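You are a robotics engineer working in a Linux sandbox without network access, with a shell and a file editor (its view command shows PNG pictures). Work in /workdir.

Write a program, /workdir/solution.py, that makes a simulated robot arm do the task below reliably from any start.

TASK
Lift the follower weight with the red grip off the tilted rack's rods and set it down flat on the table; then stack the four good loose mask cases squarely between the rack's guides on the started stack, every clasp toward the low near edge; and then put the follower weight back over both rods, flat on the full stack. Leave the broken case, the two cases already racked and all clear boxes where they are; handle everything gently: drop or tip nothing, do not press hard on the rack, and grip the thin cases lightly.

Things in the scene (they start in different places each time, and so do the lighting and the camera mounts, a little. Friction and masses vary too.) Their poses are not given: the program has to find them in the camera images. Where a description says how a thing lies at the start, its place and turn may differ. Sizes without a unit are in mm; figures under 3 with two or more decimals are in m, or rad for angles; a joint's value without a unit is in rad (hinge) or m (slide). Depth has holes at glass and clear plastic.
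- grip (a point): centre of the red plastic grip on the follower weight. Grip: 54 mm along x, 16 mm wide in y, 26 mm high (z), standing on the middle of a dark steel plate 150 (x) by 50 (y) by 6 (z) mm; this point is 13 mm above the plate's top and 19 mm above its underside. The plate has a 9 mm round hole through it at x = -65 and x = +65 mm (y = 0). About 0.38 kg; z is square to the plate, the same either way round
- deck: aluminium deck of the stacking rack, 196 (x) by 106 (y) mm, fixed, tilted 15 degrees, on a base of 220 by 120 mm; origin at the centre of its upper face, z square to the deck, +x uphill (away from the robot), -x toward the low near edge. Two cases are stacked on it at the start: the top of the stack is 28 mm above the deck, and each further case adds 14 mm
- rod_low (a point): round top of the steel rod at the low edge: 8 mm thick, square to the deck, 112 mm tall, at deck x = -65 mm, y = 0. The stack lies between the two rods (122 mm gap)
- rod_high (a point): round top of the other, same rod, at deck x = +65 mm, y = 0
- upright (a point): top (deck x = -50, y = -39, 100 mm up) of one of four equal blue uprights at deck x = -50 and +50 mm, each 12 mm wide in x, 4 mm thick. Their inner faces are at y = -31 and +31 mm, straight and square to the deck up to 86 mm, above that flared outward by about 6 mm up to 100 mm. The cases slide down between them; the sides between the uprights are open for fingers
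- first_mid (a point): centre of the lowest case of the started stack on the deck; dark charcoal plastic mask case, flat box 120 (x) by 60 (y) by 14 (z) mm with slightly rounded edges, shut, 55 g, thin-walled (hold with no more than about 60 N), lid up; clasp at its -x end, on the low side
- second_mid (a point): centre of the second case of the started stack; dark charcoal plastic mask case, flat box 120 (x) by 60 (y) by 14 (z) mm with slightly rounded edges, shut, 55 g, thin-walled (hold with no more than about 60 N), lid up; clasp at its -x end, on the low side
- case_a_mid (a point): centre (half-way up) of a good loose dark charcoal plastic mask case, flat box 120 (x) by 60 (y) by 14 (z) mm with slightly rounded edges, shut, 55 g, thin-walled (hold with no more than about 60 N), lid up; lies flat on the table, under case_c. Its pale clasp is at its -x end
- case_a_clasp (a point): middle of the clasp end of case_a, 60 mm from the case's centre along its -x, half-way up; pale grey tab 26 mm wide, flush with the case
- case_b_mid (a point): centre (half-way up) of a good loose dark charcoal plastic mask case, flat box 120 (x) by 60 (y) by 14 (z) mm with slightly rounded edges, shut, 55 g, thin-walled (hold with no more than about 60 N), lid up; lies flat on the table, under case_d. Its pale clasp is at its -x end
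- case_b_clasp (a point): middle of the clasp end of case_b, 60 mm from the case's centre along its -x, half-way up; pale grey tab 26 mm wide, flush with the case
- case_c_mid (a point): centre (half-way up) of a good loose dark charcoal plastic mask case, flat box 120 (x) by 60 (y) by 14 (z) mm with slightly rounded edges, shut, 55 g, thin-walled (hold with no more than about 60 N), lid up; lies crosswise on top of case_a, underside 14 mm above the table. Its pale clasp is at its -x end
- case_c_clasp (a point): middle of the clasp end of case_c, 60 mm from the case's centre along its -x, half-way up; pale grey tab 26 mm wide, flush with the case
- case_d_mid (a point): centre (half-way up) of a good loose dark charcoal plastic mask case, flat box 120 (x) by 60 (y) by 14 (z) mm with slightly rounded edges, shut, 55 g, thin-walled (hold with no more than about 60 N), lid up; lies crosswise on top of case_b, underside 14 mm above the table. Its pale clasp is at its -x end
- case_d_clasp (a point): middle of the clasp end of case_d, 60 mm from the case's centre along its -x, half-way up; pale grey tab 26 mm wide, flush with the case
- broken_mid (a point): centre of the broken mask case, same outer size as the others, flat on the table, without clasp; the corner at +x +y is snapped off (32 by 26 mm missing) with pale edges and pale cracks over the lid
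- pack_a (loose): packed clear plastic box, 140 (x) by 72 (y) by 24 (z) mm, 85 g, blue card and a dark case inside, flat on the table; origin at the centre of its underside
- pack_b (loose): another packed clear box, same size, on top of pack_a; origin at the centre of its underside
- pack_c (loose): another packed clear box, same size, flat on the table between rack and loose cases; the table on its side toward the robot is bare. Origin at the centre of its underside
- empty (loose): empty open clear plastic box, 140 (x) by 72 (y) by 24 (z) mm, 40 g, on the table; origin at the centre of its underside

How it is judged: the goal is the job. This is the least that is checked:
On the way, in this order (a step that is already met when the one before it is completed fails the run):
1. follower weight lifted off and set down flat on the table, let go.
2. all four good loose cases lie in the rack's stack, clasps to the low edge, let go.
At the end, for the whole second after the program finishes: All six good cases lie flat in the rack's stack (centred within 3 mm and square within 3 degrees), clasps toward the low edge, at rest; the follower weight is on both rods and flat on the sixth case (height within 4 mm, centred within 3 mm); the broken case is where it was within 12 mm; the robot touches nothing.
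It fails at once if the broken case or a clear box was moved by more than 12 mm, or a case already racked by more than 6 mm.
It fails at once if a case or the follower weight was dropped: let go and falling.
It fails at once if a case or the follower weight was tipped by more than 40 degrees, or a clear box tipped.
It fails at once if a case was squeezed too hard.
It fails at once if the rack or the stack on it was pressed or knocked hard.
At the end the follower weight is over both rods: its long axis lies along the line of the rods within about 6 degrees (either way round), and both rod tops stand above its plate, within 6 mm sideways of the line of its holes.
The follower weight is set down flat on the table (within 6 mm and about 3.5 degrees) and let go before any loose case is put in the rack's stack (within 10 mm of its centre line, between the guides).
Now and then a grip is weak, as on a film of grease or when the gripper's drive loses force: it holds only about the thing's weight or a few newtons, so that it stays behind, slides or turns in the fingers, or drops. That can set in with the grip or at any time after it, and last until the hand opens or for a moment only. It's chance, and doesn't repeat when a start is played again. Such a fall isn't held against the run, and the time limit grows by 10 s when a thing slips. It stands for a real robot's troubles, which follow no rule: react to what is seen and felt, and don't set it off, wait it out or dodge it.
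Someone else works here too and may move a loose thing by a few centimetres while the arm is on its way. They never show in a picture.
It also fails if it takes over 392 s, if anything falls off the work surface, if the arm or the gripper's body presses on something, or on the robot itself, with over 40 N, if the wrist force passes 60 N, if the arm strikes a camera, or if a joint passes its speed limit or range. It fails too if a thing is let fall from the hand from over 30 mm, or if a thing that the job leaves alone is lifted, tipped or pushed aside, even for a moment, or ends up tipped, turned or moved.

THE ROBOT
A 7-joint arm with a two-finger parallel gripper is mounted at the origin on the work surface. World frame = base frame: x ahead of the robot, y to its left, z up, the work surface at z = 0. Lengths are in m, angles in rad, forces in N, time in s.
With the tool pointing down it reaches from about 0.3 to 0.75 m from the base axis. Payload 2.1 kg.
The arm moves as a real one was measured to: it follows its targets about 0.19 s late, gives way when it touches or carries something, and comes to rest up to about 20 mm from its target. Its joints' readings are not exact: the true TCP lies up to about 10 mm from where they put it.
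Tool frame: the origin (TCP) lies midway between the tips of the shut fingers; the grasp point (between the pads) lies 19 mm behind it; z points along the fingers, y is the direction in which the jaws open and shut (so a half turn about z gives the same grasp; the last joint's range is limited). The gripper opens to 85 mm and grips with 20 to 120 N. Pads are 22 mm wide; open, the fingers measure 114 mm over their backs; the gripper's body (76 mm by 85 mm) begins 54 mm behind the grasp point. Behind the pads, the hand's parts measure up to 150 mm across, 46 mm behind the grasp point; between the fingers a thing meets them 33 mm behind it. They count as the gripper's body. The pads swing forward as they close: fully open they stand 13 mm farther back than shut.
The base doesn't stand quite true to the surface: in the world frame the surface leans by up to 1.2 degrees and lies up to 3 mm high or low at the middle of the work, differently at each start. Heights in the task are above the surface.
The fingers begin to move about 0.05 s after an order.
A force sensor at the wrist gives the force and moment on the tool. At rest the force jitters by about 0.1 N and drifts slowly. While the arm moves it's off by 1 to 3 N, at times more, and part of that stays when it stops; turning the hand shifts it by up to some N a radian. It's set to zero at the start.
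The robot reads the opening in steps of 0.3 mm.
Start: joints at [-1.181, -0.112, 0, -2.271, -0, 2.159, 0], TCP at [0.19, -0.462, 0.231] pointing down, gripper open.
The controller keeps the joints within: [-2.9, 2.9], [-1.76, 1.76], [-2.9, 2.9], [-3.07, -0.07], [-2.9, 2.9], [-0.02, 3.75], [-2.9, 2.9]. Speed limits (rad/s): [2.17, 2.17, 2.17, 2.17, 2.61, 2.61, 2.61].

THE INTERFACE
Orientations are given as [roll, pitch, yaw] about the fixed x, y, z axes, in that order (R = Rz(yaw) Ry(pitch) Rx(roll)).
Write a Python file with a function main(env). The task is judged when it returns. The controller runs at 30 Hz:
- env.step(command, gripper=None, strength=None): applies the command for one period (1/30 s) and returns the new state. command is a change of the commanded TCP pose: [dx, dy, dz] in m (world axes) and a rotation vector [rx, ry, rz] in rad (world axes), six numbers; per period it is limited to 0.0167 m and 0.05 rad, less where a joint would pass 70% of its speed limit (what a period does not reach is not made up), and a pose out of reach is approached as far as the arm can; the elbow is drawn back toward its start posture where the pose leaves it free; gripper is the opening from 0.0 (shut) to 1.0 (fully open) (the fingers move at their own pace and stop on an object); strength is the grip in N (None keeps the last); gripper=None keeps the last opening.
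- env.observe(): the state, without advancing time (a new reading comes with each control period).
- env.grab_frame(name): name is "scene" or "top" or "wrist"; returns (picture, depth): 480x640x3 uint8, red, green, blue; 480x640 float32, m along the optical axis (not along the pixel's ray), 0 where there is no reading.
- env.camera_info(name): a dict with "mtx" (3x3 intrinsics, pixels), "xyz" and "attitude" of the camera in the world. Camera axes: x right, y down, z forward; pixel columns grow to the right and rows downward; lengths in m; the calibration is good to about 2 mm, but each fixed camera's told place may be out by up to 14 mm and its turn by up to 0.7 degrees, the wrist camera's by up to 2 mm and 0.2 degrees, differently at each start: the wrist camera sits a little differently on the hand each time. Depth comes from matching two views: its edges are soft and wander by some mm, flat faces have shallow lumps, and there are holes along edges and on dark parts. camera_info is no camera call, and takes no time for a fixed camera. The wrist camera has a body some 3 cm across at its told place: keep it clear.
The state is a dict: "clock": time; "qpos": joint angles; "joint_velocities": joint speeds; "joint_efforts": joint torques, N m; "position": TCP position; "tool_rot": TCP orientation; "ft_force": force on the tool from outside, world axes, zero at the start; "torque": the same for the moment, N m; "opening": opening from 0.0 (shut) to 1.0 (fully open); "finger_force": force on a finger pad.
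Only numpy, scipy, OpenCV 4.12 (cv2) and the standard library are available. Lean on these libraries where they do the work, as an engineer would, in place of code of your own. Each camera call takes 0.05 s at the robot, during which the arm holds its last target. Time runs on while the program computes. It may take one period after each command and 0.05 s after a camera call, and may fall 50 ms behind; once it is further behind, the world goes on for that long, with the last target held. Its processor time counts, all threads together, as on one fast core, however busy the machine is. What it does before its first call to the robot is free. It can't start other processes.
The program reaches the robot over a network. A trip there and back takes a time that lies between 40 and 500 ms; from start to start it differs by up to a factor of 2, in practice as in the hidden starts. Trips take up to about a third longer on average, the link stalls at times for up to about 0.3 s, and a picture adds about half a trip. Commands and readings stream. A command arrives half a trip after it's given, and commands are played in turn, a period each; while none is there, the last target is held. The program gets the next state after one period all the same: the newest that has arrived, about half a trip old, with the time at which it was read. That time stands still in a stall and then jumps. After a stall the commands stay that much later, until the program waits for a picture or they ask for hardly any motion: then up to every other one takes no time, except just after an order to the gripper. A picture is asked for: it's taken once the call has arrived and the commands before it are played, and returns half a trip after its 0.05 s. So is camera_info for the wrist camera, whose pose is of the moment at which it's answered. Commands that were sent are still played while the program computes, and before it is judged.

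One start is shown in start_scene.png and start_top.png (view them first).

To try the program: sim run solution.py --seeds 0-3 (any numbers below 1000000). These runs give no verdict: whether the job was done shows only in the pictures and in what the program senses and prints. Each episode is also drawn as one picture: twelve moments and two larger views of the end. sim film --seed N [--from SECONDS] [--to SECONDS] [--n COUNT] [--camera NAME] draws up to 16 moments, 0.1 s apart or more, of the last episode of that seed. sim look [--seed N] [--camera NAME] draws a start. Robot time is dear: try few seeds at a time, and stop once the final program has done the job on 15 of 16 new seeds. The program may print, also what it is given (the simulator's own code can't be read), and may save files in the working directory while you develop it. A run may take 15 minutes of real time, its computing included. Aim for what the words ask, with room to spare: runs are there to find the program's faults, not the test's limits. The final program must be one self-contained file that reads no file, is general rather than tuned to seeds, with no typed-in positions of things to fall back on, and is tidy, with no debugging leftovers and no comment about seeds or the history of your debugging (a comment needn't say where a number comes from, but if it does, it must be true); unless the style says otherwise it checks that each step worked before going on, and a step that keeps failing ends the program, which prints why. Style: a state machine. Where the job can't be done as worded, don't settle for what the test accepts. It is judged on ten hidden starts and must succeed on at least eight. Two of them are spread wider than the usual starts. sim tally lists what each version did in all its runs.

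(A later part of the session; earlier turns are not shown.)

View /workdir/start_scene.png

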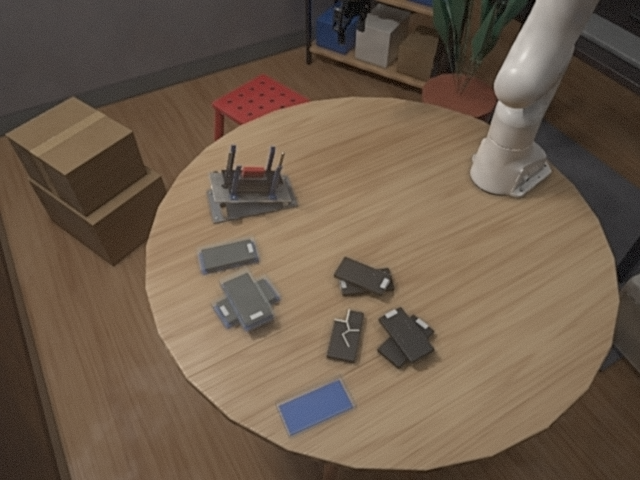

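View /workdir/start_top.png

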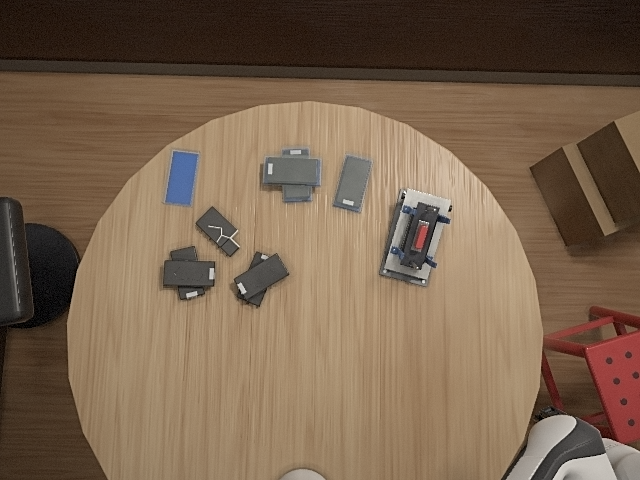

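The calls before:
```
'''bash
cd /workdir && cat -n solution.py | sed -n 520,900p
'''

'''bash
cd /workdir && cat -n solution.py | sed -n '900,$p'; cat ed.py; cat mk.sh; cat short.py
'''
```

```text
   520	        raised = opened((self.height > 7 * MM) & (self.height < 75 * MM), 3) > 0
   521	        points = view.points[raised] + np.r_[self.shift, 0]
   522	        reach = np.linalg.norm(points[:, :2], axis=1)
   523	        loose = (reach > REACH[0] - 0.08) & (reach < REACH[1] + 0.06)
   524	        for frame, *half in fixtures:
   525	            outline = inv(pose(frame[:3, 3], UP * yaw_of(frame)))
   526	            loose &= np.any(np.abs(apply(outline, points)[:, :2]) > half, axis=1)
   527	        raised[raised] = loose
   528	        level = np.where(raised, self.height, 0)
   529	
   530	        def cracked(case):
   531	            greys = view.at(view.grey, view.project(apply(case, CASE_MIDDLE))[0])
   532	            return np.percentile(greys, 93) > 1.5 * np.median(greys)
   533	
   534	        clasps, lumps = [], []
   535	        for patch in clasp_blobs(view, raised, view.camera[2, 3]):
   536	            middle = np.median(patch, 0)
   537	            height = CASE_HEIGHT * max(1, round(height_over(self.table, middle) / CASE_HEIGHT))
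   538	            options = [pose(middle, UP * yaw) @ pose((54 * MM, 0, -7 * MM))
   539	                       for yaw in np.arange(0, 360, 5) * DEG]
   540	            levels = np.array([view.at(level, view.project(apply(o, CASE.face))[0]) for o in options])
   541	            cover = gaussian_filter1d(np.mean(np.abs(levels - height) < 7 * MM, axis=1), 1, mode="wrap")
   542	            case = options[cover.argmax()]
   543	            if cover.max() > 0.25 and not cracked(case):
   544	                rank = (cover.max() > 0.75, height)
   545	                clasps.append((rank, Hint(case[:2, 3] + self.shift, yaw_of(case), height)))
   546	        for blob in blobs(raised, 600):
   547	            middle, axes = principal_axes(view.points[blob])
   548	            case, height = pose(middle, UP * azimuth(axes[0])), np.median(level[blob])
   549	            lumps.append(((not cracked(case), height), Hint(middle[:2] + self.shift, yaw_of(case), height)))
   550	        return [[hint for _, hint in sorted(found, key=lambda ranked: ranked[0], reverse=True)]
   551	                for found in (clasps, lumps)]
   552	
   553	
   554	# ---------------------------------------------------------------- the arm
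   555	
   556	RATE = 30
   557	LINKS = ((0, 0.333, 0), (0, 0, -90), (0, 0.316, 90), (0.0825, 0, 90),
   558	         (-0.0825, 0.384, -90), (0, 0, 90), (0.088, 0, 90))     # modified DH: a, d, alpha
   559	FLANGE, HAND_MASS_AT, TCP = 0.107, 0.18, 0.2804                 # along the last joint's axis
   560	START_JOINTS = np.array([-1.181, -0.112, 0, -2.271, 0, 2.159, 0])
   561	JOINT_STIFFNESS = np.diag([40.0, 30, 50, 25, 35, 25, 10])
   562	FLANGE_STIFFNESS = np.diag([400.0, 400, 400, 15, 15, 15])
   563	JOINT_FRICTION = np.array([0.77, 0.93, 0.9, 0.9, 0.84, 0.6, 0.37])
   564	JOINT_SPEEDS = 0.62 * np.array([2.17] * 4 + [2.61] * 3)         # below where the controller cuts orders short
   565	HAND_LOAD = 3.8                 # weight that the arm's controller doesn't make up for
   566	DITHER = np.array([1.7, 1.9, 1.7, -1.9, -1.4, 1.4, 1.4])        # in units of each joint's friction
   567	DITHER_PERIOD = 6
   568	FULL_OPENING = 85 * MM
   569	WRIST_RANGE = 2.72              # how far the hand may be turned from pointing radially outward
   570	
   571	
   572	def kinematics(joints):
   573	    """TCP pose and its Jacobian."""
   574	    frame, frames = np.eye(4), []
   575	    for (a, d, alpha), angle in zip(LINKS, joints):
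   576	        c, s, ca, sa = np.cos(angle), np.sin(angle), np.cos(alpha * DEG), np.sin(alpha * DEG)
   577	        frame = frame @ np.array([[c, -s, 0, a], [s * ca, c * ca, -sa, -d * sa],
   578	                                  [s * sa, c * sa, ca, d * ca], [0, 0, 0, 1]])
   579	        frames.append(frame)
   580	    tool, frames = frame @ pose((0, 0, TCP)), np.array(frames)
   581	    axes = frames[:, :3, 2]
   582	    return tool, np.vstack([np.cross(axes, tool[:3, 3] - frames[:, :3, 3]).T, axes.T])
   583	
   584	
   585	def azimuth(xy):
   586	    return np.arctan2(xy[..., 1], xy[..., 0])
   587	
   588	
   589	def wrist_turn(tool):
   590	    return wrap(yaw_of(tool) - azimuth(tool[:2, 3]))
   591	
   592	
   593	class Arm:
   594	    """Makes the soft, sticky arm follow a goal pose closely.
   595	
   596	    The pose sent to the controller is the goal plus the spring deflection needed
   597	    against gravity and joint friction, a slight dither that keeps resting joints
   598	    from sticking during fine work, and a trim learned from the remaining error.
   599	    """
   600	
   601	    def __init__(self, env):
   602	        self.env = env
   603	        asked = env.observe()["clock"]
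   604	        camera = env.camera_info("wrist")
   605	        self.state = env.observe()
   606	        self.lag = int((self.state["clock"] - asked + 0.3) * RATE)   # periods from order to reading
   607	        self.intrinsics = camera["mtx"]
   608	        self.offsets = np.zeros(7)
   609	        self.mount = inv(self.tool) @ pose_from_rpy(camera["xyz"], camera["attitude"])
   610	        self.sent = kinematics(START_JOINTS)[0]
   611	        self.goal = self.tool
   612	        self.trim = np.zeros(6)
   613	        self.payload = self.carried = self.dither = 0.0
   614	        self.ticks = 0
   615	        self.fresh = True           # whether the last period brought a new reading
   616	        self.forces = deque([self.state["ft_force"]], DITHER_PERIOD)
   617	        self.poses = deque([self.tool], 2 * DITHER_PERIOD)
   618	        self.held_width = None      # of the thing between the fingers
   619	
   620	    @property
   621	    def tool(self):
   622	        return kinematics(self.state["qpos"] + self.offsets)[0]
   623	
   624	    @property
   625	    def opening(self):
   626	        return self.state["opening"] * FULL_OPENING
   627	
   628	    @property
   629	    def force(self):
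   630	        return np.mean(self.forces, 0)
   631	
   632	    def errors(self):
   633	        """Mean twist from the tool to the goal, over the last dither cycle but one and over the last."""
   634	        twists = [twist(tool, self.goal) for tool in self.poses]
   635	        return np.mean(twists[:DITHER_PERIOD], 0), np.mean(twists[-DITHER_PERIOD:], 0)
   636	
   637	    @property
   638	    def error(self):
   639	        return self.errors()[1]
   640	
   641	    @property
   642	    def dropped(self):
   643	        return self.held_width is not None and self.opening < self.held_width - 6 * MM
   644	
   645	    def tick(self, goal=None, dither=0.0, gripper=None, strength=None):
   646	        """One control period."""
   647	        goal = self.goal if goal is None else goal
   648	        tool, jacobian = kinematics(self.state["qpos"] + self.offsets)
   649	
   650	        def jacobian_at(distance):
   651	            lever = tool[:3, 2] * (distance - TCP)
   652	            return np.vstack([jacobian[:3] + np.cross(jacobian[3:].T, lever).T, jacobian[3:]])
   653	
   654	        self.ticks += 1
   655	        self.dither += np.clip(dither - self.dither, -0.25, 0.25)
   656	        self.carried += np.clip(self.payload - self.carried, -0.3, 0.3)
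   657	        to_joints = np.linalg.pinv(jacobian)
   658	        sliding = np.tanh(to_joints @ twist(self.goal, goal) * RATE / 0.01)
   659	        shake = self.dither * DITHER * np.cos(2 * np.pi * self.ticks / DITHER_PERIOD)
   660	        torque = (HAND_LOAD * jacobian_at(HAND_MASS_AT)[2] + self.carried * jacobian[2]
   661	                  + JOINT_FRICTION * (0.95 * sliding + (1 - np.abs(sliding)) * shake))
   662	        flange = jacobian_at(FLANGE)
   663	        stiffness = JOINT_STIFFNESS + flange.T @ FLANGE_STIFFNESS @ flange
   664	        lead = jacobian @ (np.linalg.solve(stiffness, torque) - self.offsets) + self.trim
   665	        command = twist(self.sent, moved(goal, lead))
   666	        command /= max(1, np.linalg.norm(command[:3]) / 0.015, np.linalg.norm(command[3:]) / 0.043,
   667	                       np.max(np.abs(to_joints @ command) * RATE / JOINT_SPEEDS))
   668	        clock = self.state["clock"]
   669	        self.state = self.env.step(command, gripper, strength)
   670	        self.sent, self.goal = moved(self.sent, command), goal
   671	        self.fresh = self.state["clock"] > clock
   672	        if self.fresh:
   673	            self.forces.append(self.state["ft_force"])
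   674	            self.poses.append(self.tool)
   675	
   676	    def hold(self, seconds, dither=0.0):
   677	        for _ in range(int(seconds * RATE)):
   678	            self.tick(dither=dither)
   679	
   680	    def arrival(self):
   681	        """Keep yielding the goal until the readings show the tool at it, or at rest short of it."""
   682	        for waited in range(self.lag + 2 * RATE):
   683	            earlier, error = self.errors()
   684	            there = np.linalg.norm(error[:3]) < 1.5 * MM and waited > self.lag / 2
   685	            still = np.linalg.norm((error - earlier)[:3]) < 0.4 * MM and waited > self.lag + 2
   686	            if self.fresh and (there or still):
   687	                return
   688	            yield self.goal
   689	
   690	    def settle(self, tolerance, timeout=4.0):
   691	        """Close in on the goal in free space, to within a tolerance along each tool axis."""
   692	        self.follow(self.arrival(), np.inf, 1.0)
   693	        self.hold(0.3, 1.0)
   694	        bound = np.repeat((0.02, 0.06), 3)
   695	        for _ in range(int(timeout * RATE)):
   696	            error = self.error
   697	            if self.dropped or (np.all(np.abs(error[:3] @ self.goal[:3, :3]) < tolerance)
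   698	                                and np.linalg.norm(error[3:]) < 0.3 * DEG):
   699	                return
   700	            self.trim = np.clip(self.trim + self.fresh * error * 0.5 / (self.lag + 12), -bound, bound)
   701	            self.tick(dither=1.0)
   702	
   703	    def follow(self, goals, limit, dither=0.0):
   704	        """Run through goals. False if the load is lost, or the force changes by more than limit."""
   705	        start = self.force
   706	        for goal in goals:
   707	            self.tick(goal, dither)
   708	            if self.dropped:
   709	                return False
   710	            if np.linalg.norm(self.force - start) > limit:
   711	                self.give_way()
   712	                return False
   713	        return True
   714	
   715	    def give_way(self):
   716	        """Take the goal back to where the tool is."""
   717	        start, back = self.goal, twist(self.goal, self.tool)
   718	        for share in np.linspace(0, 1, 6)[1:]:
   719	            self.tick(moved(start, back * share))
   720	        self.hold(self.lag / RATE)
   721	
   722	    def resync(self, tolerance):
   723	        """At rest in free space: write off any part of past orders that the controller didn't reach."""
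   724	        if not near(self.tool, self.goal, tolerance, 2 * DEG):
   725	            self.hold(self.lag / RATE + 1.0, dither=1.0)
   726	            if np.linalg.norm(self.error[:3]) > 3 * MM or np.linalg.norm(self.error[3:]) > DEG:
   727	                self.sent, self.goal = (moved(frame, -self.error) for frame in (self.sent, self.goal))
   728	
   729	    def line(self, target, speed, limit=10.0, dither=0.8, wait=False):
   730	        """Move straight to a target and, if asked to, wait for the readings to get there."""
   731	        start, way = self.goal, twist(self.goal, target)
   732	        duration = max(np.linalg.norm(way[:3]) / speed, np.linalg.norm(way[3:]) / 0.6, 0.1)
   733	        shares = eased(np.linspace(0, 1, int(duration * RATE) + 1), 1.5 + 15 * speed)
   734	        goals = [moved(start, way * share) for share in shares]
   735	        return self.follow(chain(goals, self.arrival() if wait else ()), limit, dither)
   736	
   737	    def route(self, path, progress, target, speed=0.25, turn_speed=1.0):
   738	        """Move along a path of points, turning to target as progress goes from 0 to 1."""
   739	        start = self.goal
   740	        bearing = azimuth(path) - azimuth(path[0])
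   741	        yaw = bearing + progress * (wrist_turn(target) - wrist_turn(start))
   742	        lean = twist(moved(start, np.r_[0, 0, 0, 0, 0, yaw[-1]]), target)[3:]
   743	        steps = np.max([np.linalg.norm(np.diff(path, axis=0), axis=1) / speed,
   744	                        np.hypot(np.diff(yaw), np.diff(progress) * np.linalg.norm(lean)) / turn_speed,
   745	                        np.abs(np.diff(yaw - bearing)) / (1.3 * turn_speed)], axis=0)
   746	        times = np.r_[0, np.cumsum(steps + 1e-6)]
   747	        ticks = np.linspace(0, times[-1], int(times[-1] * RATE) + 2)
   748	        table = np.column_stack([np.interp(ticks, times, c) for c in (*path.T, yaw, progress)])
   749	        goals = [moved(moved(start, np.r_[0, 0, 0, 0, 0, row[3]]),
   750	                       np.r_[row[:3] - start[:3, 3], lean * row[4]]) for row in eased(table, 4)]
   751	        return self.follow(goals, 14.0)
   752	
   753	    def open_to(self, width, wait=False):
   754	        self.held_width = None
   755	        self.tick(gripper=width / FULL_OPENING)
   756	        for _ in range(3 * RATE if wait else 0):
   757	            if self.opening > width - 4 * MM:
   758	                return
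   759	            self.tick()
   760	
   761	    def close_on(self, width, strength):
   762	        """Close the fingers, slowly at the touch, and tell whether they hold something this wide."""
   763	        for step in np.arange(width + 8 * MM, width - 3 * MM, -1.2 * MM):
   764	            self.tick(dither=0.6, gripper=step / FULL_OPENING, strength=strength)
   765	        self.tick(gripper=0.0)
   766	        openings = deque(maxlen=4)
   767	        for _ in range(3 * RATE):
   768	            self.tick()
   769	            if self.fresh:
   770	                openings.append(self.opening)
   771	            if len(openings) == 4 and np.ptp(openings) < 0.7 * MM and self.opening < width + 3 * MM:
   772	                break
   773	        if abs(self.opening - width) < 3 * MM:
   774	            self.held_width = width
   775	        return self.held_width is not None
   776	
   777	    def look(self):
   778	        """A wrist picture with the arm at rest."""
   779	        self.hold(0.27)
   780	        rgb, depth = self.env.grab_frame("wrist")
   781	        self.state = self.env.observe()
   782	        return View(rgb, depth, self.intrinsics, self.tool @ self.mount)
   783	
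   784	    def calibrate(self, sightings):
   785	        """Find the joint readings' offsets from (joints, pose in the tool frame) of one fixed thing."""
   786	        def misfit(offsets):
   787	            seen = [kinematics(joints + offsets)[0] @ local for joints, local in sightings]
   788	            spread = [twist(seen[0], other) / np.repeat((0.2 * MM, 0.2 * DEG), 3) for other in seen[1:]]
   789	            return np.r_[np.ravel(spread), offsets / 0.015]
   790	
   791	        before = self.tool
   792	        self.offsets = least_squares(misfit, self.offsets, x_scale=0.01, max_nfev=5).x
   793	        self.goal = self.tool @ inv(before) @ self.goal
   794	
   795	
   796	def eased(samples, sigma):
   797	    """Samples, one per period, with their start, end and corners smoothed."""
   798	    pad = [(int(2 * sigma) + 1,) * 2] + [(0, 0)] * (samples.ndim - 1)
   799	    return gaussian_filter1d(np.pad(samples, pad, "edge"), sigma, axis=0, mode="nearest", truncate=2)
   800	
   801	
   802	# ---------------------------------------------------------------- the job
   803	
   804	# load: its weight; grasp: the tool in the thing's frame; underside: its height in that frame;
   805	# hover: how far above the grasp the open fingers are clear of it;
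   806	# aim: how closely it is lined up over the rods, along the tool's axes.
   807	Kind = namedtuple("Kind", "name model load strength width grasp underside hover aim")
   808	MASK_CASE = Kind("case", CASE, load=0.54, strength=28, width=60 * MM,
   809	                 grasp=pose((0, 0, -9.2 * MM)) @ POINT_DOWN, underside=-7 * MM, hover=24 * MM,
   810	                 aim=np.array([0.5, 1.0, 1.5]) * MM)
   811	FOLLOWER = Kind("weight", WEIGHT, load=3.7, strength=70, width=16 * MM,
   812	                grasp=pose((0, 0, 11 * MM)) @ POINT_DOWN, underside=0, hover=35 * MM,
   813	                aim=np.array([0.4, 0.4, 1.5]) * MM)
   814	CASE_OPENINGS = (76 * MM, 68 * MM)      # of the fingers on the way in and out: usual, and in a tight place
   815	WEIGHT_OPENING = 45 * MM
   816	
   817	GATE_HEIGHT = 160 * MM      # of the TCP over the deck, where the hand and its load clear the rods
   818	OVER_RODS = 132 * MM        # of a load's underside over the deck, before and after it is in the rack
   819	LOOK_HEIGHT = 105 * MM      # of the TCP over a thing that is being looked for
   820	CARRY_HEIGHT = 85 * MM      # of the TCP over the table, clear of everything but the rack
   821	PATIENCE = 5                # failures of one step before the job is given up
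   822	TIME_LIMIT = 385
   823	
   824	
   825	class GiveUp(Exception):
   826	    pass
   827	
   828	
   829	class Job:
   830	    """The state machine. Each state is a method that returns the next one, or None when done.
   831	
   832	    Weight and cases go through the same handling states, approach to set_down or
   833	    insert. Whenever the hand has emptied, on purpose or not, a looking state
   834	    sees how things stand and decides what is to be taken next.
   835	    """
   836	
   837	    def __init__(self, env):
   838	        self.env, self.arm, self.map = env, Arm(env), TableMap()
   839	        self.failures = Counter()   # failures and visits to states since the stack last grew
   840	        self.rack = self.table = None
   841	        self.stacked = STARTED_STACK
   842	        self.weight = None          # last known pose of the weight
   843	        self.hint = None            # where a case is to be looked for
   844	        self.barren = []            # places where no case could be taken or nothing laid down
   845	        self.kind = None            # what is being handled,
   846	        self.thing = None           # where it lies or is to lie,
   847	        self.grasp = None           # the planned tool pose in its frame,
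   848	        self.opening = None         # the opening to approach it with,
   849	        self.in_hand = None         # and its pose in the tool frame once gripped
   850	        self.nudge = np.zeros(3)    # correction felt at a blocked entry into the rack
   851	
   852	    def run(self):
   853	        state = self.survey
   854	        while state:
   855	            if self.arm.state["clock"] > TIME_LIMIT:
   856	                raise GiveUp("out of time")
   857	            self.failures[state] += 1
   858	            if self.failures[state] > 3 * PATIENCE:
   859	                raise GiveUp(f"no progress, and {state.__name__} keeps coming up")
   860	            print(f"{self.arm.state['clock']:6.1f} s  {state.__name__}")
   861	            state = state()
   862	
   863	    def note_failure(self, why):
   864	        print(f"          {why}")
   865	        self.failures[why] += 1
   866	        if self.failures[why] >= PATIENCE:
   867	            raise GiveUp(f"{why}, {PATIENCE} times")
   868	
   869	    def retry(self, why, state):
   870	        self.note_failure(why)
   871	        return state
   872	
   873	    def mishap(self, what, state):
   874	        """Like retry, for a step with a load: that may have been lost instead."""
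   875	        return self.lost if self.arm.dropped else self.retry(f"the {self.kind.name} {what}", state)
   876	
   877	    # ---- places
   878	
   879	    def over_deck(self, height):
   880	        return self.rack @ pose((0, 0, height))
   881	
   882	    @property
   883	    def gate(self):
   884	        return self.over_deck(GATE_HEIGHT) @ POINT_DOWN
   885	
   886	    def in_rack(self, frame):
   887	        x, y, z = apply(inv(self.rack), frame[:3, 3])
   888	        return abs(x) < 0.07 and abs(y) < 0.045 and z < GATE_HEIGHT - 10 * MM
   889	
   890	    def from_rack(self, xy):
   891	        return np.linalg.norm(xy - self.over_deck(ROD_TOP)[:2, 3], axis=-1)
   892	
   893	    def safe_height(self, xy):
   894	        """The least TCP height at which the hand can move about freely."""
   895	        return np.interp(self.from_rack(xy), (0.17, 0.22), (self.gate[2, 3], self.table[2, 3] + CARRY_HEIGHT))
   896	
   897	    def look_pose(self, xy, yaw, height):
   898	        xy = xy * np.clip(np.linalg.norm(xy), *REACH) / np.linalg.norm(xy)
   899	        turn = np.clip(wrap(yaw - azimuth(xy)), -WRIST_RANGE, WRIST_RANGE)
   900	        below = on_table(self.table, xy, azimuth(xy) + turn)
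```

```text
   900	        below = on_table(self.table, xy, azimuth(xy) + turn)
   901	        return below @ pose((0, 0, max(height, self.safe_height(xy) - below[2, 3]))) @ POINT_DOWN
   902	
   903	    def holding_at(self, frame, height):
   904	        """The tool pose that puts the held thing's underside this high over a frame."""
   905	        return frame @ pose((0, 0, height - self.kind.underside)) @ inv(self.in_hand)
   906	
   907	    def level_grasp(self, thing, grasp):
   908	        """The grasp, swung about the jaws' axis so that the hand doesn't lean far with a thing askew."""
   909	        upright = (self.rack if self.in_rack(thing) else self.table)[:3, 2] @ thing[:3, :3]
   910	        lean = np.arctan2(upright[0], upright[2])
   911	        swing = lean - np.clip(lean, -10 * DEG, 10 * DEG)
   912	        return moved(grasp, np.array([0, 0, 11 * MM * abs(np.sin(swing)), 0, swing, 0]))
   913	
   914	    def laying_pose(self, xy, lean):
   915	        """How to lay the held thing on the table with the least turning, so that it can be gripped again.
   916	
   917	        A leaning hand has to point back toward the base, or the wrist runs out of range.
   918	        """
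   919	        def badness(frame):
   920	            tool = self.holding_at(frame, 0)
   921	            outward = tool[:2, 2] @ xy / np.linalg.norm(xy)
   922	            return (abs(wrist_turn(tool) - wrist_turn(self.arm.goal))
   923	                    + 50 * max(0, outward + 0.6 * lean - 0.15) + 100 * (abs(wrist_turn(tool)) > 2.4))
   924	
   925	        turns = (0, -0.8, 0.8, -1.6, 1.6, -2.3, 2.3)
   926	        return min((on_table(self.table, xy, azimuth(xy) + turn) for turn in turns), key=badness)
   927	
   928	    # ---- moves and looks
   929	
   930	    def travel(self, target):
   931	        """Move to target above everything; a load goes low and over bare table where it can."""
   932	        arm = self.arm
   933	        if self.in_rack(arm.goal):
   934	            rise = GATE_HEIGHT - apply(inv(self.rack), arm.goal[:3, 3])[2]
   935	            if not arm.line(moved(arm.goal, self.rack[:3, 2] * rise), 0.12, dither=0):
   936	                return False
   937	        if near(arm.goal, target, 15 * MM, 5 * DEG):
   938	            return arm.line(target, 0.1)
   939	        start, end = arm.goal[:3, 3], target[:3, 3]
   940	        share = np.linspace(0, 1, 60)
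   941	        straight = np.linspace(start, end, 60)
   942	        inward = -straight[30] * (1, 1, 0) / np.linalg.norm(straight[30, :2])
   943	        bulge = np.outer(4 * share * (1 - share), inward) * np.linalg.norm(end - start)
   944	        bows = [0] if arm.held_width is None else np.arange(0, 0.4, 0.05)
   945	
   946	        def cost(path):
   947	            over_things = self.map.room_at(path[1:, :2]) < 0.06
   948	            return np.linalg.norm(np.diff(path, axis=0), axis=1) @ (1 + 2 * over_things)
   949	
   950	        def clear_of_base(path):
   951	            reach = np.linalg.norm(path[:, :2], axis=1)
   952	            least = np.minimum(ROOMY_REACH, np.linspace(reach[0], reach[-1], len(reach)))
   953	            return np.column_stack([path[:, :2] * np.maximum(1, least / reach)[:, None], path[:, 2]])
   954	
   955	        path = min((clear_of_base(straight + bow * bulge) for bow in bows), key=cost)
   956	        droop = 0 if arm.held_width is None else 0.1 * np.sin(tilt_of(self.in_hand))
   957	        path[:, 2] = np.maximum(path[:, 2], self.safe_height(path[:, :2]) + droop)
   958	        return arm.route(np.vstack([start, path, end]), np.r_[0, share, 1], target)
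   959	
   960	    def back_off(self, distance):
   961	        self.arm.line(self.arm.goal @ pose((0, 0, -distance)), 0.08, limit=20.0, dither=0)
   962	
   963	    def look_from(self, target):
   964	        """Go to target with an empty hand and take a wrist picture."""
   965	        while not self.travel(target):
   966	            self.note_failure("the hand met something on its way")
   967	            self.back_off(30 * MM)
   968	        self.arm.hold(0.15)
   969	        view = self.arm.look()
   970	        self.arm.resync(10 * MM)
   971	        return view
   972	
   973	    def scan_table(self):
   974	        camera = self.env.camera_info("top")
   975	        self.map.update(View(*self.env.grab_frame("top"), camera["mtx"],
   976	                             pose_from_rpy(camera["xyz"], camera["attitude"])))
   977	
   978	    def find_near(self, view, expected):
   979	        """Things of the kind being handled, sought afresh around a pose."""
   980	        if self.kind is FOLLOWER:
   981	            weight = find_weight(view, expected[:3, 3], expected[:3, 0])
   982	            return [] if weight is None else [weight]
   983	        return find_cases(view, self.table, view.project(expected[:3, 3])[1])
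   984	
   985	    def refit_thing(self):
   986	        """Look whether the thing still lies where it was seen, and measure it more closely."""
   987	        found = fit_model(self.arm.look(), self.kind.model, self.thing)
   988	        if found is None or not near(found, self.thing, 6 * MM, 5 * DEG):
   989	            return False
   990	        self.thing = found
   991	        return True
   992	
   993	    def measure_in_hand(self, view):
   994	        """Measure where the held thing sits in the hand; False if it isn't seen there."""
   995	        if self.arm.dropped:
   996	            return False
   997	        expected = self.arm.tool @ self.in_hand
   998	        found = fit_model(view, self.kind.model, expected)
   999	        if found is None:
  1000	            found = next((f for f in self.find_near(view, expected) if gap(f, expected)[0] < 30 * MM), None)
  1001	        if found is not None:
  1002	            self.in_hand = inv(self.arm.tool) @ found
  1003	        return found is not None
  1004	
  1005	    def fit_for_rack(self):
  1006	        """Whether the thing sits so squarely in the hand that both go between the guides."""
  1007	        off = self.in_hand @ self.kind.grasp
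  1008	        return abs(off[0, 3]) < 4.5 * MM and abs(off[2, 3]) < 4.5 * MM and gap(off, pose())[1] < 3 * DEG
  1009	
  1010	    def rests_on(self, frame):
  1011	        """Whether the held thing lies flat on the surface at a frame."""
  1012	        thing = inv(frame) @ self.arm.tool @ self.in_hand
  1013	        return thing[2, 3] + self.kind.underside + 60 * MM * tilt_of(thing) < 3 * MM
  1014	
  1015	    def lower_onto(self, frame):
  1016	        """Lower the held thing the last few mm and hand its weight over to the surface."""
  1017	        self.arm.line(self.holding_at(frame, -3.5 * MM), 0.011, limit=self.kind.load + 4, dither=0.5)
  1018	        self.arm.payload = 0.0
  1019	        self.arm.hold(0.3)
  1020	        self.measure_in_hand(self.arm.look())
  1021	        return not self.arm.dropped and self.rests_on(frame)
  1022	
  1023	    def let_go(self):
  1024	        """Open the fingers, and note where the thing is to be looked for."""
  1025	        thing = self.arm.tool @ self.in_hand
  1026	        self.arm.payload = 0.0
  1027	        self.arm.open_to(self.opening, wait=True)
  1028	        self.thing = thing
  1029	        if self.kind is FOLLOWER:
  1030	            self.weight = thing
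  1031	        else:
  1032	            self.hint = Hint(thing[:2, 3], yaw_of(thing), 1.5 * CASE_HEIGHT)
  1033	
  1034	    def look_again(self):
  1035	        """The state that looks for the thing last handled."""
  1036	        if self.kind is FOLLOWER:
  1037	            return self.look_at_weight
  1038	        at_rack = self.in_rack(self.thing) or self.from_rack(self.thing[:2, 3]) < 0.08
  1039	        return self.check_stack if at_rack else self.look_at_case
  1040	
  1041	    # ---- states: finding the rack
  1042	
  1043	    def survey(self):
  1044	        self.scan_table()
  1045	        self.rack, self.table = self.map.rough_rack(), pose()
  1046	        if self.rack is None:
  1047	            return self.retry("the top camera doesn't see the red grip", self.survey)
  1048	        return self.locate_rack
  1049	
  1050	    def locate_rack(self):
  1051	        """Measure the rack from two heights, which also calibrates the joint readings."""
  1052	        arm, sightings, unclear = self.arm, [], "the wrist camera can't make out the rack"
  1053	        heights = GATE_HEIGHT + (np.array([80, -15]) + 10 * self.failures[unclear]) * MM
  1054	        self.travel(self.over_deck(heights[0]) @ POINT_DOWN)
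  1055	        for height in heights:
  1056	            arm.line(self.over_deck(height) @ POINT_DOWN, 0.12)
  1057	            arm.hold(0.6, dither=1.0)
  1058	            view = arm.look()
  1059	            weight = find_weight(view, self.rack[:3, 3], self.rack[:3, 0])
  1060	            if weight is None:
  1061	                return self.retry(unclear, self.locate_rack)
  1062	            self.rack = weight @ pose((0, 0, -STARTED_STACK * CASE_HEIGHT))
  1063	            rack = fit_model(view, RACK, self.rack)
  1064	            if rack is None:
  1065	                return self.retry(unclear, self.locate_rack)
  1066	            self.rack = rack
  1067	            sightings.append((arm.state["qpos"], inv(arm.tool) @ self.over_deck(ROD_TOP)))
  1068	        table, before = find_table(view, self.table, (25, 10, 4, 2)), arm.tool
  1069	        arm.calibrate(sightings)
  1070	        self.rack, self.table, self.weight = (arm.tool @ inv(before) @ f for f in (rack, table, weight))
  1071	        self.map.shift = (self.rack - self.map.rough_rack())[:2, 3]
  1072	        return self.choose_weight
  1073	
  1074	    # ---- states: seeing how things stand and choosing what to take
  1075	
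  1076	    def look_at_weight(self):
  1077	        """See whether the weight lies where it should by now: on the table, or on the full stack."""
  1078	        self.kind, unseen = FOLLOWER, "the weight isn't to be seen with its grip up"
  1079	        self.arm.open_to(FULL_OPENING)
  1080	        xyz, misses = self.weight[:3, 3], self.failures[unseen]
  1081	        if (self.in_rack(self.weight) or self.from_rack(xyz[:2]) < 0.06) and not misses:
  1082	            heading = self.rack[:3, 0]
  1083	            view = self.look_from(self.gate)
  1084	        else:
  1085	            heading = self.weight[:3, 0] * np.copysign(1, self.weight[:2, 0] @ xyz[:2])
  1086	            view = self.look_from(self.look_pose(xyz[:2], azimuth(heading), 0.125 + 0.06 * misses))
  1087	        weight = find_weight(view, xyz, heading)
  1088	        if weight is None:
  1089	            red = red_points(view, xyz, 0.4)
  1090	            if red is not None:
  1091	                self.weight = moved(self.weight, red.mean(0) - xyz)
  1092	            return self.retry(unseen, self.look_at_weight)
  1093	        del self.failures[unseen]
  1094	        self.weight = weight
  1095	        if self.stacked == FULL_STACK:
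  1096	            seated = near(weight, self.over_deck(FULL_STACK * CASE_HEIGHT), 2.5 * MM, 2.5 * DEG)
  1097	            return None if seated else self.choose_weight
  1098	        lying = inv(find_table(view, self.table)) @ weight
  1099	        parked = abs(lying[2, 3]) < 2.5 * MM and tilt_of(lying) < 2.5 * DEG
  1100	        return self.check_stack if parked else self.choose_weight
  1101	
  1102	    def choose_weight(self):
  1103	        self.kind, self.thing, self.opening = FOLLOWER, self.weight, WEIGHT_OPENING
  1104	        self.grasp = self.level_grasp(self.weight, FOLLOWER.grasp)
  1105	        return self.approach
  1106	
  1107	    def check_stack(self):
  1108	        """Count the stack from above, and see that its top case lies right."""
  1109	        self.kind, unclear = MASK_CASE, "the top of the stack can't be made out"
  1110	        aside = self.failures[unclear] * np.array([0, 15, -20]) * MM
  1111	        view = self.look_from(self.gate @ pose(aside))
  1112	        seen = apply(inv(self.rack), view.points[::2, ::2][view.valid[::2, ::2]])
  1113	        top = seen[(np.abs(seen[:, 0]) < 40 * MM) & (np.abs(seen[:, 1]) < 22 * MM) & (seen[:, 2] < 0.15), 2]
  1114	        if len(top) < 100:
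  1115	            return self.retry(unclear, self.check_stack)
  1116	        count = round(np.median(top) / CASE_HEIGHT)
  1117	        seat = self.over_deck((count - 0.5) * CASE_HEIGHT)
  1118	        flat = np.percentile(np.abs(top - count * CASE_HEIGHT), 90) < 3 * MM
  1119	        if flat and count <= FULL_STACK and has_clasp(view, seat):
  1120	            if count > self.stacked:
  1121	                self.failures.clear()
  1122	                self.barren, self.nudge = [], np.zeros(3)
  1123	            self.stacked = count
  1124	            print(f"          {count} cases in the rack")
  1125	            return self.look_at_weight if count == FULL_STACK else self.choose_case
  1126	        askew = [c for c in self.find_near(view, seat) if self.in_rack(c)
  1127	                 and apply(inv(self.rack), c[:3, 3])[2] > self.stacked * CASE_HEIGHT]
  1128	        if not askew:
  1129	            return self.retry(unclear, self.check_stack)
  1130	        self.thing = max(askew, key=lambda c: c[2, 3])
  1131	        return self.retry("a case lies askew in the rack", self.choose_askew_case)
  1132	
  1133	    def choose_askew_case(self):
  1134	        """Choose a grip that clears the rods and uprights; the next best if one has failed."""
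  1135	        turn = HALF_TURN if self.thing[:3, 0] @ self.rack[:3, 0] < 0 else pose()
  1136	        guides = apply(self.rack, GUIDES)
  1137	        grips = [(self.level_grasp(self.thing, pose((along * MM, 0, 0)) @ turn @ MASK_CASE.grasp), opening)
  1138	                 for along, opening in product((0, -15, 15, -30, 30, -42, 42), CASE_OPENINGS)]
  1139	        grips.sort(key=lambda grip: inside_hand(self.thing @ grip[0], guides, grip[1]).sum())
  1140	        self.grasp, self.opening = grips[2 * self.failures["the fingers didn't get around the case"]]
  1141	        return self.approach
  1142	
  1143	    def choose_case(self):
  1144	        """Choose by the top camera where to look for a case, the highest first."""
  1145	        self.scan_table()
  1146	        missing = "the top camera sees no loose case"
  1147	        clasps, lumps = self.map.case_hints([(self.rack, 0.125, 0.068), (self.weight, 0.085, 0.035)])
  1148	        for hint in clasps + (lumps if self.failures[missing] else []):
  1149	            if all(np.linalg.norm(hint.xy - xy) > 0.04 for xy in self.barren):
  1150	                self.hint = hint
  1151	                return self.look_at_case
  1152	        if self.failures[missing]:
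  1153	            self.barren = []
  1154	        return self.retry(missing, self.stand_aside)
  1155	
  1156	    def stand_aside(self):
  1157	        """Take the arm out of the top camera's view of the table."""
  1158	        self.look_from(kinematics(START_JOINTS)[0])
  1159	        return self.choose_case
  1160	
  1161	    def look_at_case(self):
  1162	        """Find an uncovered good case at the hint, and a way to grip it."""
  1163	        self.kind = MASK_CASE
  1164	        xy, yaw, height = self.hint
  1165	        if abs(wrap(yaw - azimuth(xy))) > WRIST_RANGE + 0.1:
  1166	            yaw += np.pi
  1167	        self.arm.open_to(FULL_OPENING)
  1168	        view = self.look_from(self.look_pose(xy, yaw, height + LOOK_HEIGHT))
  1169	        cases = self.free_cases(view, height)
  1170	        if not cases:
  1171	            view = self.look_from(self.look_pose(xy, yaw - np.copysign(0.7, wrap(yaw - azimuth(xy))),
  1172	                                                 height + 2 * LOOK_HEIGHT))
  1173	            cases = self.free_cases(view, height)
  1174	        for case in sorted(cases, key=lambda c: np.linalg.norm(c[:2, 3] - xy)):
  1175	            self.hint = Hint(case[:2, 3], yaw_of(case), height_over(self.table, case[:3, 3]) + 7 * MM)
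  1176	            if np.linalg.norm(case[:2, 3] - xy) > 45 * MM:
  1177	                return self.retry("the case lies elsewhere than thought", self.look_at_case)
  1178	            turns = [turn for turn in (pose(), HALF_TURN) if abs(wrist_turn(case @ turn)) < WRIST_RANGE]
  1179	            for along, turn, opening in product((0, -20, 20, -38, 38), turns, CASE_OPENINGS):
  1180	                grasp = self.level_grasp(case, pose((along * MM, 0, 0)) @ turn @ MASK_CASE.grasp)
  1181	                if hand_fits(view, self.table, case, grasp, opening):
  1182	                    self.thing, self.grasp, self.opening = case, grasp, opening
  1183	                    return self.approach
  1184	        self.barren.append(xy)
  1185	        return self.retry("no case can be taken here", self.check_stack)
  1186	
  1187	    def free_cases(self, view, height):
  1188	        self.table = find_table(view, self.table)
  1189	        return [c for c in find_cases(view, self.table, view.camera[2, 3] - height)
  1190	                if not is_covered(view, c) and not self.in_rack(c)]
  1191	
  1192	    # ---- states: handling
  1193	
  1194	    def approach(self):
  1195	        """Bring the open fingers down around the thing, looking on the way whether it has moved."""
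  1196	        arm, name = self.arm, self.kind.name
  1197	        arm.open_to(self.opening)
  1198	        hover = self.thing @ self.grasp @ pose((0, 0, -self.kind.hover))
  1199	        above = hover @ pose((0, 0, min(0, (inv(hover) @ arm.goal)[2, 3])))
  1200	        clear = near(arm.goal, above, 12 * MM, 12 * DEG) or arm.route(
  1201	            np.linspace(arm.goal[:3, 3], above[:3, 3], 20), np.linspace(0, 1, 20), above)
  1202	        if not (clear and arm.line(hover, 0.09, dither=1.0)):
  1203	            self.back_off(30 * MM)
  1204	            return self.retry(f"the hand met something above the {name}", self.look_again())
  1205	        arm.hold(0.3, dither=1.0)
  1206	        if not self.refit_thing():
  1207	            return self.retry(f"the {name} isn't where it was seen", self.look_again())
  1208	        arm.resync(6 * MM)
  1209	        down = arm.line(self.thing @ self.grasp, 0.03, limit=5.0, dither=1.0, wait=True)
  1210	        if not (down and np.linalg.norm(arm.error[:3]) < 6 * MM and self.refit_thing()):
  1211	            self.back_off(self.kind.hover)
  1212	            return self.retry(f"the fingers didn't get around the {name}", self.look_again())
  1213	        tolerance = np.array([2.5, 2.5, 1.2]) * MM
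  1214	        if np.any(np.abs((inv(arm.tool) @ self.thing @ self.grasp)[:3, 3]) > tolerance):
  1215	            arm.line(self.thing @ self.grasp, 0.02, limit=5.0)
  1216	            arm.settle(tolerance, timeout=2.0)
  1217	        return self.grip
  1218	
  1219	    def grip(self):
  1220	        self.in_hand = inv(self.grasp)
  1221	        if self.arm.close_on(self.kind.width, self.kind.strength):
  1222	            return self.lift
  1223	        self.let_go()
  1224	        self.back_off(self.kind.hover)
  1225	        return self.retry(f"the fingers didn't close on the {self.kind.name}", self.look_again())
  1226	
  1227	    def lift(self):
  1228	        """Lift the thing clear, out of the rack if it is in there, and see how it sits in the hand."""
  1229	        arm, kind = self.arm, self.kind
  1230	        planned, from_rack, rise = self.in_hand, self.in_rack(self.thing), UP * 22 * MM
  1231	        if from_rack:
  1232	            height = apply(inv(self.rack), self.thing[:3, 3])[2] + kind.underside
  1233	            droop = 0.1 * np.sin(tilt_of(inv(self.rack) @ self.thing))
  1234	            rise = self.rack[:3, 2] * max(OVER_RODS + droop - height, 22 * MM)
  1235	            arm.give_way()
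  1236	        arm.payload = kind.load
  1237	        lifted = arm.line(moved(arm.goal, rise), 0.045, limit=kind.load + 8)
  1238	        seen = lifted and self.measure_in_hand(arm.look())
  1239	        if arm.dropped:
  1240	            return self.lost
  1241	        firm = (seen and near(self.in_hand, planned, 6 * MM, 4 * DEG)
  1242	                and arm.state["finger_force"] > 0.4 * kind.strength)
  1243	        if firm and self.fit_for_rack() and (kind is MASK_CASE or self.stacked == FULL_STACK):
  1244	            return self.carry_to_rack
  1245	        if firm or (lifted and from_rack):
  1246	            return self.carry_to_table
  1247	        return self.retry(f"the {kind.name} didn't come up cleanly", self.put_back)
  1248	
  1249	    def put_back(self):
  1250	        """Lay the thing back where it was taken from, to grip it anew."""
  1251	        support = self.thing @ pose((0, 0, self.kind.underside))
  1252	        self.arm.line(self.holding_at(support, 4 * MM), 0.03, limit=self.kind.load + 4)
  1253	        self.lower_onto(support)
  1254	        self.let_go()
  1255	        self.back_off(self.kind.hover)
  1256	        return self.look_again()
  1257	
  1258	    def lost(self):
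  1259	        self.let_go()
  1260	        return self.retry(f"the {self.kind.name} slipped out of the fingers", self.look_again())
  1261	
  1262	    def carry_to_table(self):
  1263	        """Take the thing to a bare spot: the weight to wait there, anything else to be gripped anew."""
  1264	        arm = self.arm
  1265	        if tilt_of(self.in_hand) > 50 * DEG:
  1266	            raise GiveUp(f"the {self.kind.name} hangs too steeply in the fingers to be laid flat")
  1267	        lean = np.sin(tilt_of(self.in_hand))        # of the hand, once the thing is level
  1268	        avoid = [(self.rack[:2, 3], 0.24 + 0.2 * lean)] + [(xy, 0.1) for xy in self.barren]
  1269	        if self.kind is FOLLOWER:
  1270	            side = azimuth(self.rack[:2, 3]) - 0.35
  1271	            spot = self.map.free_spot(0.4 * np.array([np.cos(side), np.sin(side)]), 0.12, avoid)
  1272	        else:
  1273	            spot = self.map.free_spot(arm.goal[:2, 3], 0.11, avoid + [(self.weight[:2, 3], 0.19)])
  1274	        if spot is None:
  1275	            raise GiveUp("there is no bare spot on the table")
  1276	        self.thing = self.laying_pose(spot, lean)
  1277	        if self.travel(self.holding_at(self.thing, 30 * MM)):
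  1278	            return self.set_down
  1279	        self.back_off(30 * MM)
  1280	        return self.mishap("met something on its way", self.carry_to_table)
  1281	
  1282	    def set_down(self):
  1283	        arm = self.arm
  1284	        arm.hold(0.2, dither=1.0)
  1285	        view = arm.look()
  1286	        self.measure_in_hand(view)
  1287	        arm.resync(6 * MM)
  1288	        self.table = find_table(view, self.table)
  1289	        spot = on_table(self.table, self.thing[:2, 3], yaw_of(self.thing))
  1290	        if arm.line(self.holding_at(spot, 6 * MM), 0.04, limit=4.0) and self.lower_onto(spot):
  1291	            self.let_go()
  1292	            self.back_off(20 * MM)
  1293	            return self.look_again()
  1294	        if arm.dropped:
  1295	            return self.lost
  1296	        if self.failures[f"the {self.kind.name} didn't come to lie flat on the table"]:
  1297	            self.barren.append(spot[:2, 3])
  1298	        arm.payload = self.kind.load
  1299	        self.back_off(25 * MM)
  1300	        return self.mishap("didn't come to lie flat on the table", self.carry_to_table)
  1301	
  1302	    def carry_to_rack(self):
  1303	        if self.travel(self.holding_at(self.rack, OVER_RODS)):
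  1304	            return self.line_up
  1305	        self.back_off(30 * MM)
  1306	        return self.mishap("met something on its way", self.carry_to_table)
  1307	
  1308	    def line_up(self):
  1309	        """Check the grip once more and bring the thing exactly over the rods."""
  1310	        arm = self.arm
  1311	        arm.hold(0.3, dither=1.0)
  1312	        if not (self.measure_in_hand(arm.look()) and self.fit_for_rack()):
  1313	            return self.mishap("has shifted in the fingers", self.carry_to_table)
  1314	        arm.resync(6 * MM)
  1315	        if not arm.line(self.holding_at(self.rack @ pose(self.nudge), ROD_TOP + 5 * MM), 0.03, 5.0, 1.0):
  1316	            self.back_off(15 * MM)
  1317	            return self.mishap("met the rack too early", self.line_up)
  1318	        arm.settle(self.kind.aim)
  1319	        return self.lost if arm.dropped else self.insert
  1320	
  1321	    def insert(self):
  1322	        """Slide the thing down between or over the rods, and let go once it lies on the stack."""
  1323	        arm, axis = self.arm, self.rack @ pose(self.nudge)
  1324	        seat = self.over_deck(self.stacked * CASE_HEIGHT)
  1325	        free = arm.force
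  1326	        entered = (arm.line(self.holding_at(axis, ROD_TOP - 10 * MM), 0.014, limit=4.5, wait=True)
  1327	                   and arm.error[:3] @ axis[:3, 2] > -5 * MM)
  1328	        felt = (arm.force - free) @ axis[:3, :3]
  1329	        if entered and arm.line(self.holding_at(seat, 6 * MM), 0.04, limit=6.0) and self.lower_onto(seat):
  1330	            self.let_go()
  1331	            return self.look_again()
  1332	        if arm.dropped:
  1333	            return self.lost
  1334	        if not entered:
  1335	            self.nudge[:2] = np.clip(self.nudge[:2] + felt[:2] * 0.6 * MM, -2 * MM, 2 * MM)
  1336	        arm.payload = self.kind.load
  1337	        arm.line(self.holding_at(self.rack, OVER_RODS), 0.04, limit=self.kind.load + 10)
  1338	        return self.mishap("didn't go down onto the stack", self.line_up)
  1339	
  1340	
  1341	def main(env):
  1342	    try:
  1343	        Job(env).run()
  1344	        print("Done: six cases are stacked and the follower weight lies on them.")
  1345	    except GiveUp as reason:
  1346	        print(f"Stopped: {reason}.")
s=open('solution.py').read()
def rep(a,b):
    global s
    assert s.count(a)==1,(s.count(a),a)
    s=s.replace(a,b)
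def between(a,b,new):
    global s
    i=s.index(a);j=s.index(b,i);s=s[:i]+new+s[j:]
def save(): open('solution.py','w').write(s)
cat solution.py rec.py > dev.py
import sys,re
for l in sys.stdin:
    m=re.match(r'\s+(\d+\.\d) s  (\w+)$',l)
    if m: print('%s@%.0f'%(m[2].replace('carry_','').replace('look_at_','L'),float(m[1])),end=' ')
    elif 'cases in the rack' in l: print('[%s]'%l.split()[0])
    else: print('\n>>'+l.strip() if not l.startswith('seed') else '\n\n'+l.strip(),end=' ')
```

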